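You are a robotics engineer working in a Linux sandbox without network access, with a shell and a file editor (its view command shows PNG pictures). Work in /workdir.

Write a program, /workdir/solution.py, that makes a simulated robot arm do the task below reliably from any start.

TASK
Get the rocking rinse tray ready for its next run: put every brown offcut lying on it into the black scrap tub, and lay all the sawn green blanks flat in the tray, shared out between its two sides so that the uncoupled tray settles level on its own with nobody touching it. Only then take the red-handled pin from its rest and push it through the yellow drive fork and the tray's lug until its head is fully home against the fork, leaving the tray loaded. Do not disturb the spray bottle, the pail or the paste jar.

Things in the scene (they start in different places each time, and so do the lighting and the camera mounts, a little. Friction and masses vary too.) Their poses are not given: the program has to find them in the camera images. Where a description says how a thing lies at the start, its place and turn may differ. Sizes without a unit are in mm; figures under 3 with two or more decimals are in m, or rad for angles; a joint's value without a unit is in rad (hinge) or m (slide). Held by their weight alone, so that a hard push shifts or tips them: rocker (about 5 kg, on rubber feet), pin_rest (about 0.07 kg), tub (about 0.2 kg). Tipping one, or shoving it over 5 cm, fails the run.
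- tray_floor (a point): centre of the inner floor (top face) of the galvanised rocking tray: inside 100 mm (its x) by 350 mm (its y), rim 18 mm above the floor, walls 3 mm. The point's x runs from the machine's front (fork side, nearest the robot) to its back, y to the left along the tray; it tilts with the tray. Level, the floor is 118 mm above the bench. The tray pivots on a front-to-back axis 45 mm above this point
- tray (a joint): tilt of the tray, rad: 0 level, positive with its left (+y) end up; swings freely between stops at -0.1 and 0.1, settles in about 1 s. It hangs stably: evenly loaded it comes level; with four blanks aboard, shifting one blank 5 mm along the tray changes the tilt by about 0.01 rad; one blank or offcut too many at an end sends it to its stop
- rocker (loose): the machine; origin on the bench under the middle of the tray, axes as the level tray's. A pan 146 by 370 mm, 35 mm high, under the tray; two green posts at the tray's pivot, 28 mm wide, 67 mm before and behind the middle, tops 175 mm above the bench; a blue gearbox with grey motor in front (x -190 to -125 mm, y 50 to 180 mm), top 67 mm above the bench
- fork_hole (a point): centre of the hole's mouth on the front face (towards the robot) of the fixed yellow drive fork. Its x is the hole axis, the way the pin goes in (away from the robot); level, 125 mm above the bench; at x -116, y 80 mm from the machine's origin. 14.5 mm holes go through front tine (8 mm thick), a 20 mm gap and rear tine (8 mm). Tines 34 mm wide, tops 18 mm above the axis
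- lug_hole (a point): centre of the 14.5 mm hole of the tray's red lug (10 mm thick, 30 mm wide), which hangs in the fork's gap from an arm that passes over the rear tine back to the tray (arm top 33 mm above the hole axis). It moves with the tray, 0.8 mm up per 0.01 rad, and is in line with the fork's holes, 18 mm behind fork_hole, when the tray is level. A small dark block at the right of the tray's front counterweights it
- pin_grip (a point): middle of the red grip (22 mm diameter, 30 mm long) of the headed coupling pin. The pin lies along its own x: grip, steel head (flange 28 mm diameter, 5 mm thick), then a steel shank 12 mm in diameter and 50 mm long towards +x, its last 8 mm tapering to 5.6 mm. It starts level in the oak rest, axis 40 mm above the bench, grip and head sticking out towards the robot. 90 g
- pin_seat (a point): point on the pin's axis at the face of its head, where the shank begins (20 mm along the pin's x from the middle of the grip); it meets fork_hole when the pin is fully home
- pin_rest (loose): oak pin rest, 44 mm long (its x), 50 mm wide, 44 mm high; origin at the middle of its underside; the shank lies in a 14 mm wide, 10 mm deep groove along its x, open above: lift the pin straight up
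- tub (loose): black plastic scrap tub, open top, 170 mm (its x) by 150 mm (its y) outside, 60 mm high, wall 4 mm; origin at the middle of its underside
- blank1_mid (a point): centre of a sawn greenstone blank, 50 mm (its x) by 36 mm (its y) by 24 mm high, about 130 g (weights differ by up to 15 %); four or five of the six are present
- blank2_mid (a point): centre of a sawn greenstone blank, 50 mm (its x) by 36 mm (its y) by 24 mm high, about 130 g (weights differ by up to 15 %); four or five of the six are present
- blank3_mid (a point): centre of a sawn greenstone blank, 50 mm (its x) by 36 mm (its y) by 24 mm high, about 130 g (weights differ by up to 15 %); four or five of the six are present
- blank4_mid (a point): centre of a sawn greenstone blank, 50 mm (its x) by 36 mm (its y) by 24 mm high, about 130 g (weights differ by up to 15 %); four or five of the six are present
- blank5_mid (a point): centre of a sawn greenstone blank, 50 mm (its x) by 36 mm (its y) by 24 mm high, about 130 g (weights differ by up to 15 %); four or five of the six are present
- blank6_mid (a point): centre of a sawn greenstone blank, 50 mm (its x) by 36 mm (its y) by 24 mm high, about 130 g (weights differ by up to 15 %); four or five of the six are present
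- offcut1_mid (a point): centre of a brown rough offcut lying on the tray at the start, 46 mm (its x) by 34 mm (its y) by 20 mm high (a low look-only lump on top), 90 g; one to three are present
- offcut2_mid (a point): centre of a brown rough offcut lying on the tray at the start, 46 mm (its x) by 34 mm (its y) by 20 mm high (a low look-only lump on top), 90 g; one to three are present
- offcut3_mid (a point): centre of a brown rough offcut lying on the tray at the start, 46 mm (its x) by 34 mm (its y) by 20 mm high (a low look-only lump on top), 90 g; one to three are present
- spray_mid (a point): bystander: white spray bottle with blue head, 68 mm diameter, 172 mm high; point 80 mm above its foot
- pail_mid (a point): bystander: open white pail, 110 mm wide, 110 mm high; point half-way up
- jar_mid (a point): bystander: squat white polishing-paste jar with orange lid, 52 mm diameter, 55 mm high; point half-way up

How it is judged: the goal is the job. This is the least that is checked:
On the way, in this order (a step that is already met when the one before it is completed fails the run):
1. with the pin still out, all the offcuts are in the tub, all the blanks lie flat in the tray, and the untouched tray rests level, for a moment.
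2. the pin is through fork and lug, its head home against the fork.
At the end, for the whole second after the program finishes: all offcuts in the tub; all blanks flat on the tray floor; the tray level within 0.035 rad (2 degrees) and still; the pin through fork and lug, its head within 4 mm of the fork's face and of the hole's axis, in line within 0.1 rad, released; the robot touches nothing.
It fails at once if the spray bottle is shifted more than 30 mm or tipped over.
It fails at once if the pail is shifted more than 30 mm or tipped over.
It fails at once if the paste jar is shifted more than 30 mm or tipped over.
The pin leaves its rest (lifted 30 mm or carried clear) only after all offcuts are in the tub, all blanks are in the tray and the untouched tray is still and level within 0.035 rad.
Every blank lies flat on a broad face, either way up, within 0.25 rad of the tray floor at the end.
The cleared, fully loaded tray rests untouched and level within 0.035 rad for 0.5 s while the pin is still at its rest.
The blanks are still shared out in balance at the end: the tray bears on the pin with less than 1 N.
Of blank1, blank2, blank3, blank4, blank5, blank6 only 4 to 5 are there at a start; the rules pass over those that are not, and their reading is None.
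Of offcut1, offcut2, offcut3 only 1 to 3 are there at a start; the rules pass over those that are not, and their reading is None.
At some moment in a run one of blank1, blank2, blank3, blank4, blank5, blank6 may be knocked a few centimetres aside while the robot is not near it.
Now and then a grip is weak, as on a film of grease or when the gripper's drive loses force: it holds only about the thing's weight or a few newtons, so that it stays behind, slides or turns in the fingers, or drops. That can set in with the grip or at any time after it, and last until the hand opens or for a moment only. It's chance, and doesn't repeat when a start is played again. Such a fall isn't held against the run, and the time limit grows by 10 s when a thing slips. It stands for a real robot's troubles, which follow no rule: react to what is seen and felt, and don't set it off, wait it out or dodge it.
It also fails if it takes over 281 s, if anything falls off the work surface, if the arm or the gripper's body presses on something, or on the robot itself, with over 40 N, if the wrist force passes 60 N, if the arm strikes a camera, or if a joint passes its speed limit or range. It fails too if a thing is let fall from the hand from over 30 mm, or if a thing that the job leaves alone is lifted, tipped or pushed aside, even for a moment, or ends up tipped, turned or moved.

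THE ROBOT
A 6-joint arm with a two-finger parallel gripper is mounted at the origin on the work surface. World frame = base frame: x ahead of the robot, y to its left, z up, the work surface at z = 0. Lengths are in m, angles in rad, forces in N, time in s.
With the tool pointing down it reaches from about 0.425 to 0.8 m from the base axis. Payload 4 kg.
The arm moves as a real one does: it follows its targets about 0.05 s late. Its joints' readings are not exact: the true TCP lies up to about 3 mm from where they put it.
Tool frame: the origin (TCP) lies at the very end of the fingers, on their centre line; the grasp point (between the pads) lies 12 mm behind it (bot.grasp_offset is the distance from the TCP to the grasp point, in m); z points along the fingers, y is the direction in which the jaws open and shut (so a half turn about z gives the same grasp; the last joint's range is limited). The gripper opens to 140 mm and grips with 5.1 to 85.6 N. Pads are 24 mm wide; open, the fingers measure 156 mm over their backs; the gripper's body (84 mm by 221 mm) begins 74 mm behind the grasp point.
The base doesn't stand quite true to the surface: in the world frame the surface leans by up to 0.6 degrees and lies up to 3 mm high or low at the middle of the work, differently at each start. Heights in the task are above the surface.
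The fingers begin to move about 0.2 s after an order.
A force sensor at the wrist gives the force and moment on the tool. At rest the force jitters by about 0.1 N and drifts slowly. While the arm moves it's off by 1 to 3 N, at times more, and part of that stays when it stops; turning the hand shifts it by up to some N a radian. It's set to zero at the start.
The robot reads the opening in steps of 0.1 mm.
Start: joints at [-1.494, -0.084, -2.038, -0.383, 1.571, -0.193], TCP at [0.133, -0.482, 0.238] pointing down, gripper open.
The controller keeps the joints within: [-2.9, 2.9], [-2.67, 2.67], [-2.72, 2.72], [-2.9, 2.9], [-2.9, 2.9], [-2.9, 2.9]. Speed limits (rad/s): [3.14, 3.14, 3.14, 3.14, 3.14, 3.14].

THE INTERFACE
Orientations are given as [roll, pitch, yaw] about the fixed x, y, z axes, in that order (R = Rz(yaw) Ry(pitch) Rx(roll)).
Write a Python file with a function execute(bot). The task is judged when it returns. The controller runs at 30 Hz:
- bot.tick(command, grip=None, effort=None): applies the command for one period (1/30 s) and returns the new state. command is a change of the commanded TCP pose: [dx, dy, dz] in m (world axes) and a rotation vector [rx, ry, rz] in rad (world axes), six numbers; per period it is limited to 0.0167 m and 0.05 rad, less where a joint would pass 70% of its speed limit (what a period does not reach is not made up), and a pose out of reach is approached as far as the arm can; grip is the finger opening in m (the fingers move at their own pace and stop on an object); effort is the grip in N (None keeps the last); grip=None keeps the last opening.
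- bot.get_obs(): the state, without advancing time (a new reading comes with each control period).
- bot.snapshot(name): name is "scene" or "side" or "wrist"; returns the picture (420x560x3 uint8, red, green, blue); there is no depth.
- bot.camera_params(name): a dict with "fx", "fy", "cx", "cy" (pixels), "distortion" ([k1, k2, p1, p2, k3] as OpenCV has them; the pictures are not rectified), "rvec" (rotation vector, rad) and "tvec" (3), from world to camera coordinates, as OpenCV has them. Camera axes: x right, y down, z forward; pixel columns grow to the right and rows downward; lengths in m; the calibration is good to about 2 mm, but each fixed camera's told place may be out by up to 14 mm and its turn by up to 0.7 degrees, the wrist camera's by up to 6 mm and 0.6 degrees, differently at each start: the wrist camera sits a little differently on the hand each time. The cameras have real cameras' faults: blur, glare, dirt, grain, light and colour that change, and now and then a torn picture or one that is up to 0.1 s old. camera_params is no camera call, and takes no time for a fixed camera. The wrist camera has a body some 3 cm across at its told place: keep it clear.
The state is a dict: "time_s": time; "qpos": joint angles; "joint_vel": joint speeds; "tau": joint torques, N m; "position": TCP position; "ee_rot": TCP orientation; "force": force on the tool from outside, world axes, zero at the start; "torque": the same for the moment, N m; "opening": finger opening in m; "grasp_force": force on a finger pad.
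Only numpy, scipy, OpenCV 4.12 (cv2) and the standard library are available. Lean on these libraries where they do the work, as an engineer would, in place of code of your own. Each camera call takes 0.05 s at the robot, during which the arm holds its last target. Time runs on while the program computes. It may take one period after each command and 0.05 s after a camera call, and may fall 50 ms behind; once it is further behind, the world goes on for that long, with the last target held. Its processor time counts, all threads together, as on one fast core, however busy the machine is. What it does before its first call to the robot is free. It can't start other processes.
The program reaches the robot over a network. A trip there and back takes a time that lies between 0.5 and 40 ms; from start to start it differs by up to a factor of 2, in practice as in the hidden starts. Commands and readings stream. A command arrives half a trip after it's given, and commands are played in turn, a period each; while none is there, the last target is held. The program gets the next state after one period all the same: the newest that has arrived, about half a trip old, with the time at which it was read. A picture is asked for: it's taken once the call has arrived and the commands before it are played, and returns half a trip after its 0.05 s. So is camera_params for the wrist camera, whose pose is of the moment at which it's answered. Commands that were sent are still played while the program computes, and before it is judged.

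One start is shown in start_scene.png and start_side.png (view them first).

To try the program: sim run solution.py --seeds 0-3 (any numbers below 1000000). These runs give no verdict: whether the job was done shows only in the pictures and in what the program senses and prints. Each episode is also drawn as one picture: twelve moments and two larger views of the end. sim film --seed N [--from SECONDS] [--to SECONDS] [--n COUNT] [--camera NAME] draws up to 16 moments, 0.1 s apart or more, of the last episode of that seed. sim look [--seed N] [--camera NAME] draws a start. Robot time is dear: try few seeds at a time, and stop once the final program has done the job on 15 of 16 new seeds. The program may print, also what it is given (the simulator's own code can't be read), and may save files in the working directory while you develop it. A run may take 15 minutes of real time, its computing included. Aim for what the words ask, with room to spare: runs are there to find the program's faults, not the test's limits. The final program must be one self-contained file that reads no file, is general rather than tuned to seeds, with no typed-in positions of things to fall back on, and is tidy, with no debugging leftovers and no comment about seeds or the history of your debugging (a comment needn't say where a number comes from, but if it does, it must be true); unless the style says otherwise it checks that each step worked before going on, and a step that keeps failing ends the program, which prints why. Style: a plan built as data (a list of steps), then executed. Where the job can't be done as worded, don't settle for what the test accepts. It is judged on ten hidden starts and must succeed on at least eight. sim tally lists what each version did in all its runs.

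View /workdir/start_scene.png

View /workdir/start_side.png

```bash
cd /workdir; ls -la; sim --help; sim run --help; sim look --help; sim film --help; nproc; python3 -c "import cv2,scipy;print(cv2.__version__,scipy.__version__)"; python3 -c "import matplotlib"
```

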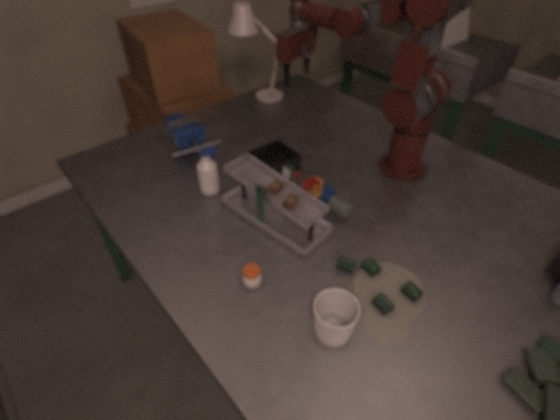

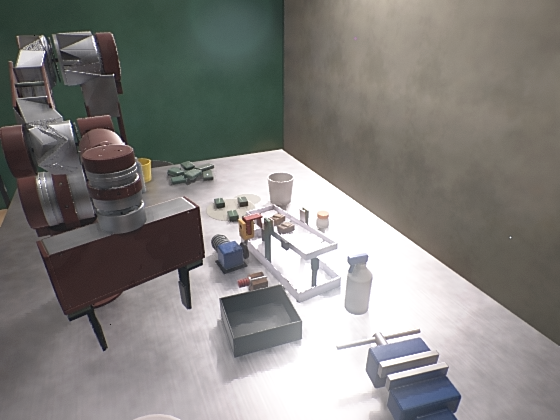

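```text
total 588
drwxr-xr-x  3 agent agent   4096 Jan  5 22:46 .
drwxr-xr-x 23 root  root    4096 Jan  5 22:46 ..
drwxr-xr-x  2 agent agent   4096 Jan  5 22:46 pics
-rw-r--r--  1 agent agent 296331 Jan  1  1970 start_scene.png
-rw-r--r--  1 agent agent 288464 Jan  1  1970 start_side.png
usage: sim [-h] {run,look,film,tally} ...

positional arguments:
  {run,look,film,tally}

options:
  -h, --help            show this help message and exit
usage: sim run [-h] [--seeds SEEDS] [--film] program

positional arguments:
  program

options:
  -h, --help     show this help message and exit
  --seeds SEEDS
  --film
usage: sim look [-h] [--seed SEED] [--camera CAMERA]

options:
  -h, --help       show this help message and exit
  --seed SEED
  --camera CAMERA
usage: sim film [-h] [--seed SEED] [--from START] [--to STOP] [--n N]
                [--camera CAMERA]

options:
  -h, --help       show this help message and exit
  --seed SEED
  --from START
  --to STOP
  --n N
  --camera CAMERA
4
4.12.0 1.16.1
Traceback (most recent call last):
  File "<string>", line 1, in <module>
    import matplotlib
ModuleNotFoundError: No module named 'matplotlib'
```

```bash
cd /workdir; for s in 0 1 2 3 4 5; do sim look --seed $s --camera scene; sim look --seed $s --camera side; done; sim look --seed 0 --camera wrist; ls -la pics; sim tally
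```

```text
picture: /workdir/pics/look_1.png
picture: /workdir/pics/look_2.png
picture: /workdir/pics/look_3.png
picture: /workdir/pics/look_4.png
picture: /workdir/pics/look_5.png
picture: /workdir/pics/look_6.png
picture: /workdir/pics/look_7.png
picture: /workdir/pics/look_8.png
picture: /workdir/pics/look_9.png
picture: /workdir/pics/look_10.png
picture: /workdir/pics/look_11.png
picture: /workdir/pics/look_12.png
picture: /workdir/pics/look_13.png
total 4212
drwxr-xr-x 2 agent agent   4096 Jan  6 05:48 .
drwxr-xr-x 3 agent agent   4096 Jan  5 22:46 ..
-rw-r--r-- 1 agent agent 314599 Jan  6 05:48 look_1.png
-rw-r--r-- 1 agent agent 516066 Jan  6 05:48 look_10.png
-rw-r--r-- 1 agent agent 337710 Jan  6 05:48 look_11.png
-rw-r--r-- 1 agent agent 349764 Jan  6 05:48 look_12.png
-rw-r--r-- 1 agent agent 233572 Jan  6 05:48 look_13.png
-rw-r--r-- 1 agent agent 316108 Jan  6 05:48 look_2.png
-rw-r--r-- 1 agent agent 321470 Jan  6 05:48 look_3.png
-rw-r--r-- 1 agent agent 296687 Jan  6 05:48 look_4.png
-rw-r--r-- 1 agent agent 305652 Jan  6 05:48 look_5.png
-rw-r--r-- 1 agent agent 316903 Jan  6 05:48 look_6.png
-rw-r--r-- 1 agent agent 302380 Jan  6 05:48 look_7.png
-rw-r--r-- 1 agent agent 339822 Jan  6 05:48 look_8.png
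-rw-r--r-- 1 agent agent 331483 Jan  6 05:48 look_9.png
no runs yet
```

```bash
cd /workdir; mkdir -p dev; cat > dev/mont.py <<'E'
import sys,cv2,numpy as np
def mont(fs,out,cols=3,scale=1):
    ims=[cv2.imread(f) if isinstance(f,str) else f for f in fs]
    h=max(i.shape[0] for i in ims);w=max(i.shape[1] for i in ims)
    ims=[cv2.copyMakeBorder(i,0,h-i.shape[0],0,w-i.shape[1],cv2.BORDER_CONSTANT) for i in ims]
    while len(ims)%cols: ims.append(np.zeros_like(ims[0]))
    m=np.vstack([np.hstack(ims[i:i+cols]) for i in range(0,len(ims),cols)])
    cv2.imwrite(out,cv2.resize(m,None,fx=scale,fy=scale,interpolation=cv2.INTER_CUBIC))
if __name__=='__main__': mont(sys.argv[4:],sys.argv[1],int(sys.argv[2]),float(sys.argv[3]))
E
python3 dev/mont.py dev/a.png 3 1 pics/look_{1,3,5,7,9,11}.png;python3 dev/mont.py dev/b.png 3 1 pics/look_{2,4,6,8,10,12,13}.png
```

View /workdir/dev/a.png

View /workdir/dev/b.png

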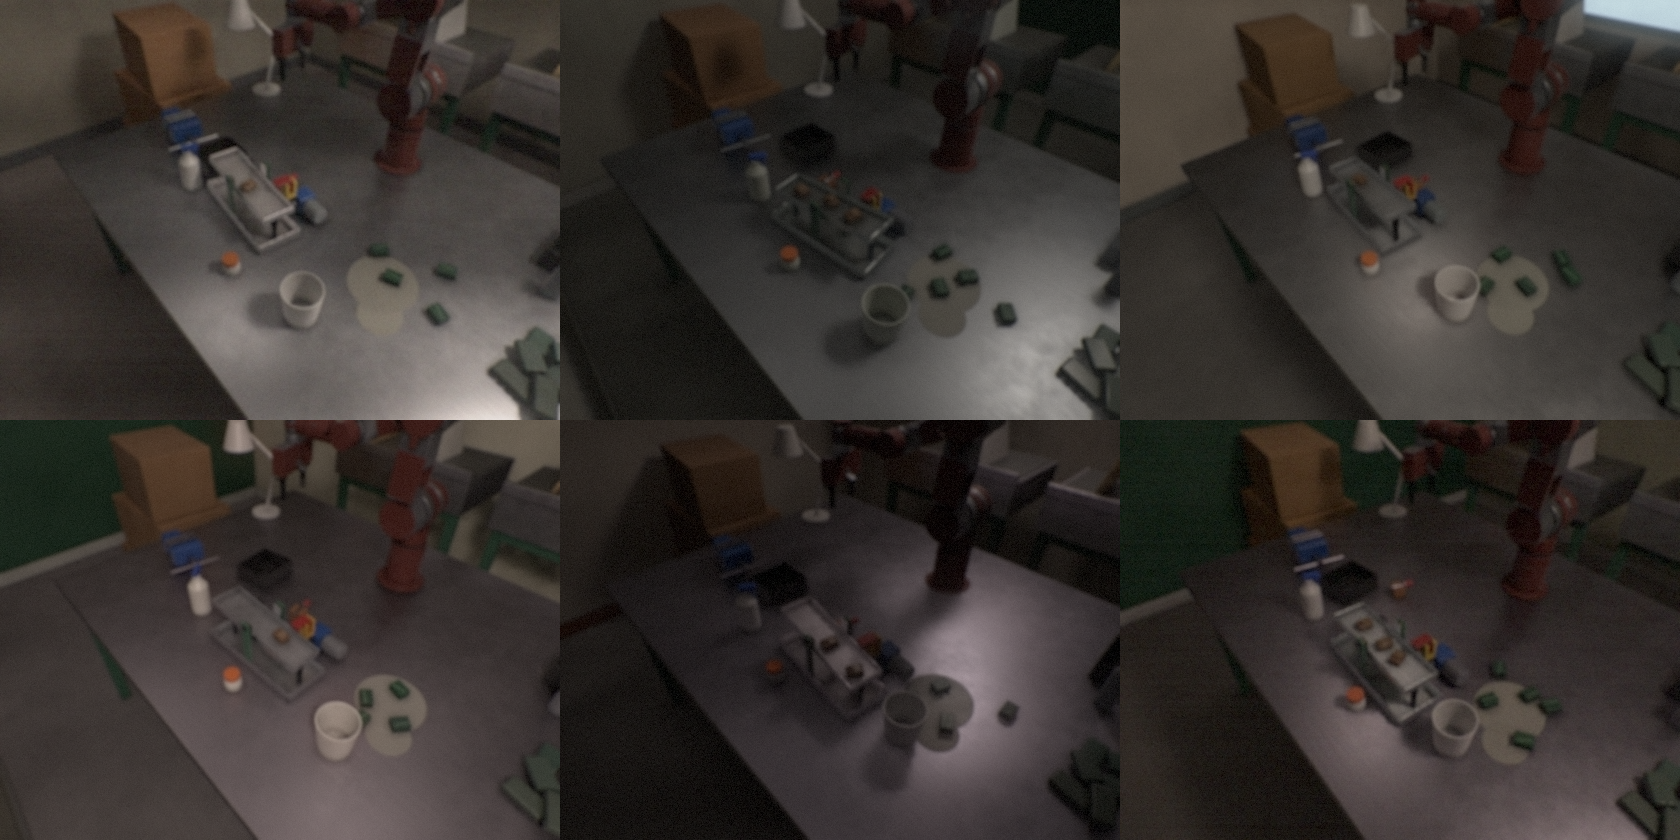

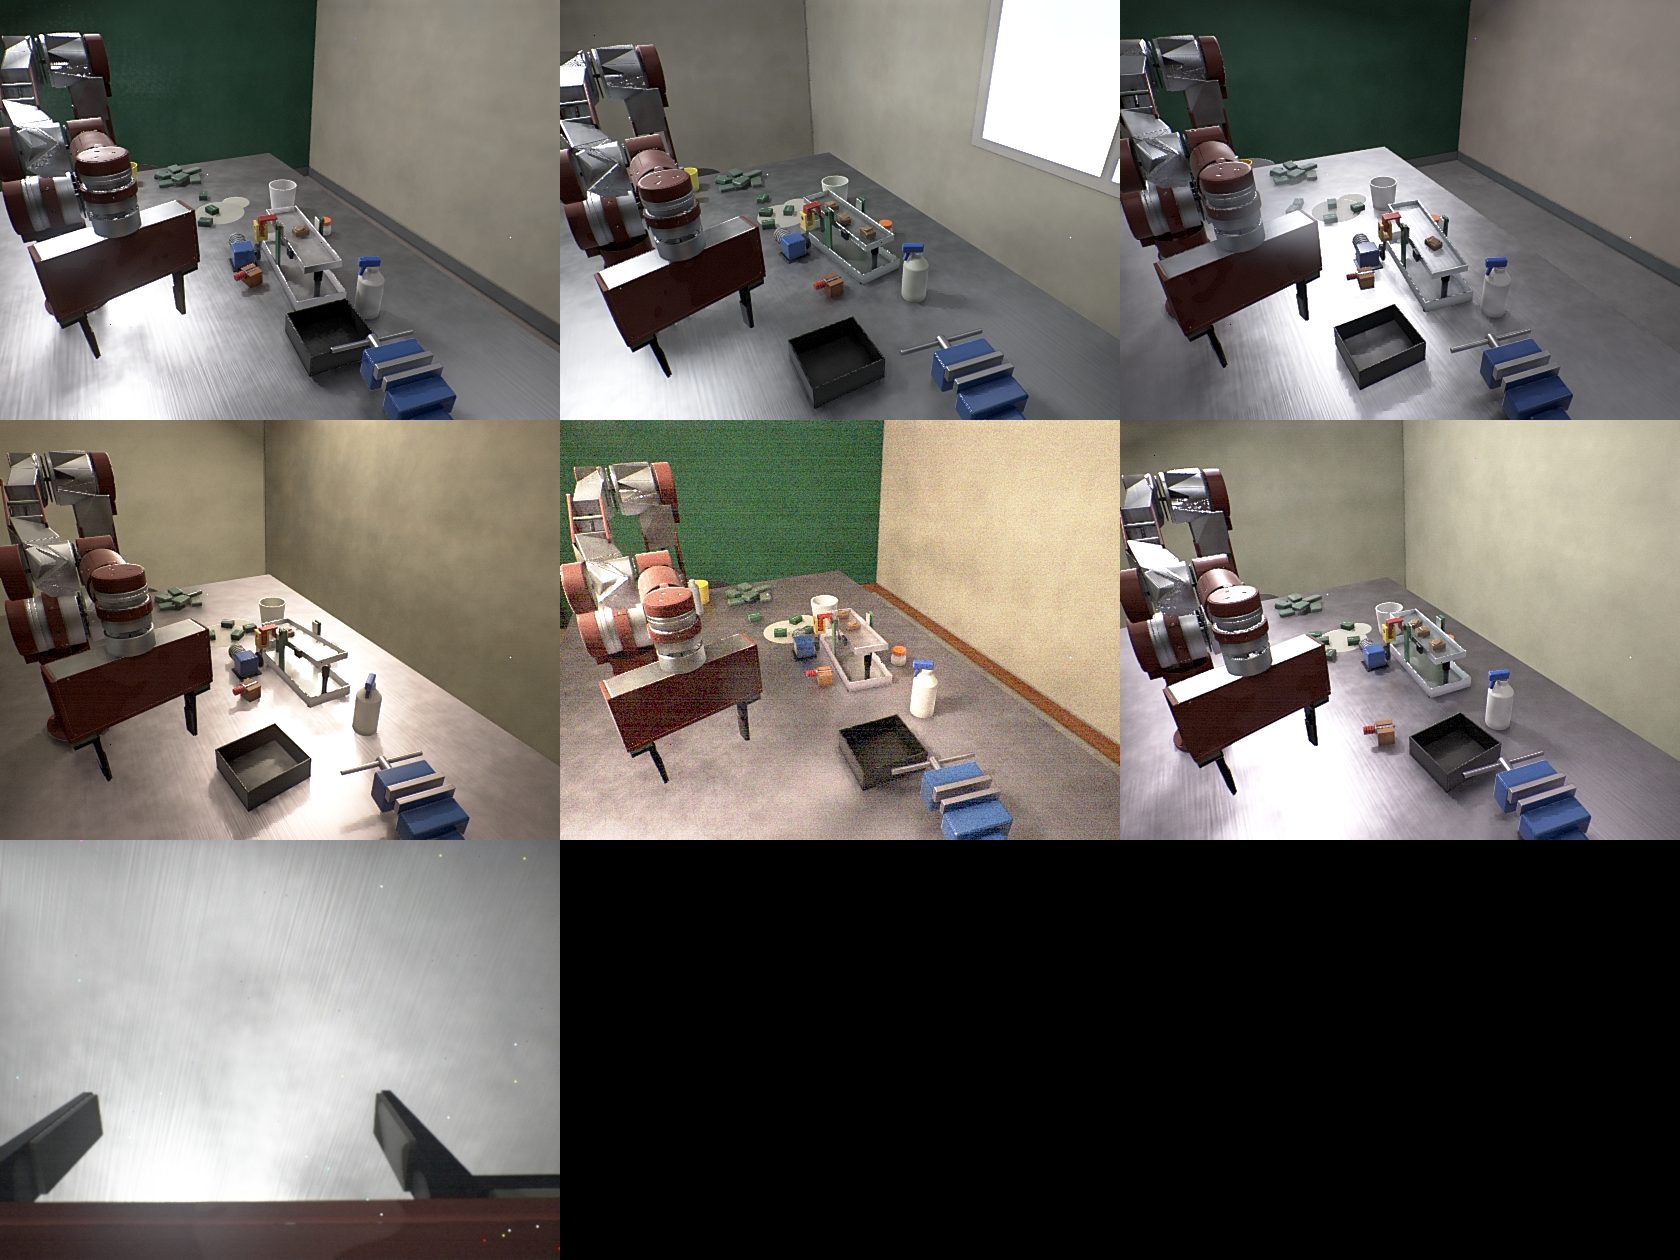

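```bash
cd /workdir; cat > dev/p0.py <<'E'
import numpy as np,cv2
from scipy.spatial.transform import Rotation as R
def execute(bot):
    np.set_printoptions(precision=4,suppress=True)
    o=bot.get_obs();print(o, bot.grasp_offset, [a for a in dir(bot) if not a.startswith('_')])
    for n in ['scene','side','wrist']:
        c=bot.camera_params(n);print(n,c)
        Rc=R.from_rotvec(c['rvec']).as_matrix();p=-Rc.T@np.array(c['tvec']);print(p)
    Rt=R.from_euler('xyz',o['ee_rot']).as_matrix()
    print(Rt,Rt.T@(p-o['position']),Rt.T@Rc.T,sep='\n')
E
sim run dev/p0.py --seeds 0-1
```

```text
seed 0: ran (1.31 s)
  peaks (forces smoothed over 0.04 s; joint_speed as a share of its limit): {'wrist_N': 0.07, 'joint_speed': 0.0}
  printed:
    {'time_s': 0.0, 'qpos': array([-1.4935, -0.0838, -2.038 , -0.3785,  1.5708, -0.1925]), 'joint_vel': array([-0.0005, -0.0005, -0.0007, -0.0008, -0.0019, -0.0004]), 'tau': array([ -0.0732, -25.9538,  27.7237,  -6.1401,   0.001 ,   0.0018]), 'position': array([ 0.1332, -0.4806,  0.2374]), 'ee_rot': array([-3.1406,  0.0048, -1.3009]), 'force': array([0., 0., 0.]), 'torque': array([-0.    , -0.0005,  0.0003]), 'grasp_force': 0.0, 'opening': 0.140466} 0.0115 ['MotionError', 'camera_params', 'get_obs', 'grasp_offset', 'snapshot', 'tick']
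    scene {'fx': 376.075, 'fy': 375.90000000000003, 'cx': 280.375, 'cy': 209.85, 'distortion': array([-0.028 ,  0.0185,  0.    ,  0.    ,  0.    ]), 'rvec': array([ 0.9222,  2.473 , -1.0608]), 'tvec': array([ 0.4511, -0.1828,  1.5012])}
    [1.1565 0.6072 0.8857]
    side {'fx': 381.28125, 'fy': 380.2575, 'cx': 281.46875, 'cy': 217.27875, 'distortion': array([-0.0518,  0.0537,  0.0002,  0.0013, -0.0175]), 'rvec': array([ 2.0085, -0.4699,  0.2837]), 'tvec': array([-0.5654,  0.2233,  1.0685])}
    [ 0.1333 -1.008   0.6908]
    wrist {'fx': 378.34999999999997, 'fy': 378.175, 'cx': 280.375, 'cy': 209.85, 'distortion': array([-0.028 ,  0.0185,  0.    ,  0.    ,  0.    ]), 'rvec': array([-0.4143,  3.0507,  0.4135]), 'tvec': array([-0.0226,  0.4449,  0.5572])}
    [ 0.1317 -0.5624  0.4187]
    [[ 0.2666 -0.9638 -0.0004]
     [-0.9638 -0.2666  0.0049]
     [-0.0048 -0.0009 -1.    ]]
    [ 0.0775  0.023  -0.1817]
    [[-0.0001 -0.9652 -0.2615]
     [ 1.     -0.0001  0.    ]
     [-0.     -0.2615  0.9652]]
seed 1: ran (1.31 s)
  peaks (forces smoothed over 0.04 s; joint_speed as a share of its limit): {'wrist_N': 0.11, 'joint_speed': 0.0}
  printed:
    {'time_s': 0.0, 'qpos': array([-1.4935, -0.0837, -2.0472, -0.3786,  1.5708, -0.1925]), 'joint_vel': array([-0.002 ,  0.0003, -0.0011, -0.0002,  0.0003,  0.0008]), 'tau': array([  0.1998, -26.4938,  25.7124,  -6.0651,   0.0204,   0.0042]), 'position': array([ 0.1329, -0.4772,  0.2326]), 'ee_rot': array([-3.1389,  0.0138, -1.301 ]), 'force': array([0., 0., 0.]), 'torque': array([0.0053, 0.0035, 0.002 ]), 'grasp_force': 0.0, 'opening': 0.140466} 0.0115 ['MotionError', 'camera_params', 'get_obs', 'grasp_offset', 'snapshot', 'tick']
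    scene {'fx': 376.075, 'fy': 375.90000000000003, 'cx': 280.375, 'cy': 209.85, 'distortion': array([-0.028 ,  0.0185,  0.    ,  0.    ,  0.    ]), 'rvec': array([ 0.9468,  2.4466, -1.0746]), 'tvec': array([ 0.4471, -0.2092,  1.4707])}
    [1.1694 0.5935 0.8286]
    side {'fx': 381.28125, 'fy': 380.2575, 'cx': 281.46875, 'cy': 217.27875, 'distortion': array([-0.0518,  0.0537,  0.0002,  0.0013, -0.0175]), 'rvec': array([ 2.0209, -0.5145,  0.2581]), 'tvec': array([-0.5555,  0.247 ,  1.0674])}
    [ 0.1388 -0.9903  0.7134]
    wrist {'fx': 378.34999999999997, 'fy': 378.175, 'cx': 280.375, 'cy': 209.85, 'distortion': array([-0.028 ,  0.0185,  0.    ,  0.    ,  0.    ]), 'rvec': array([-0.4143,  3.0493,  0.4277]), 'tvec': array([-0.0215,  0.4396,  0.5554])}
    [ 0.1315 -0.5605  0.4132]
    [[ 0.2665 -0.9638 -0.0011]
     [-0.9637 -0.2665  0.014 ]
     [-0.0138 -0.0027 -0.9999]]
    [ 0.0775  0.0231 -0.1817]
    [[-0.     -0.9652 -0.2615]
     [ 1.     -0.      0.    ]
     [-0.     -0.2615  0.9652]]
2 run
```

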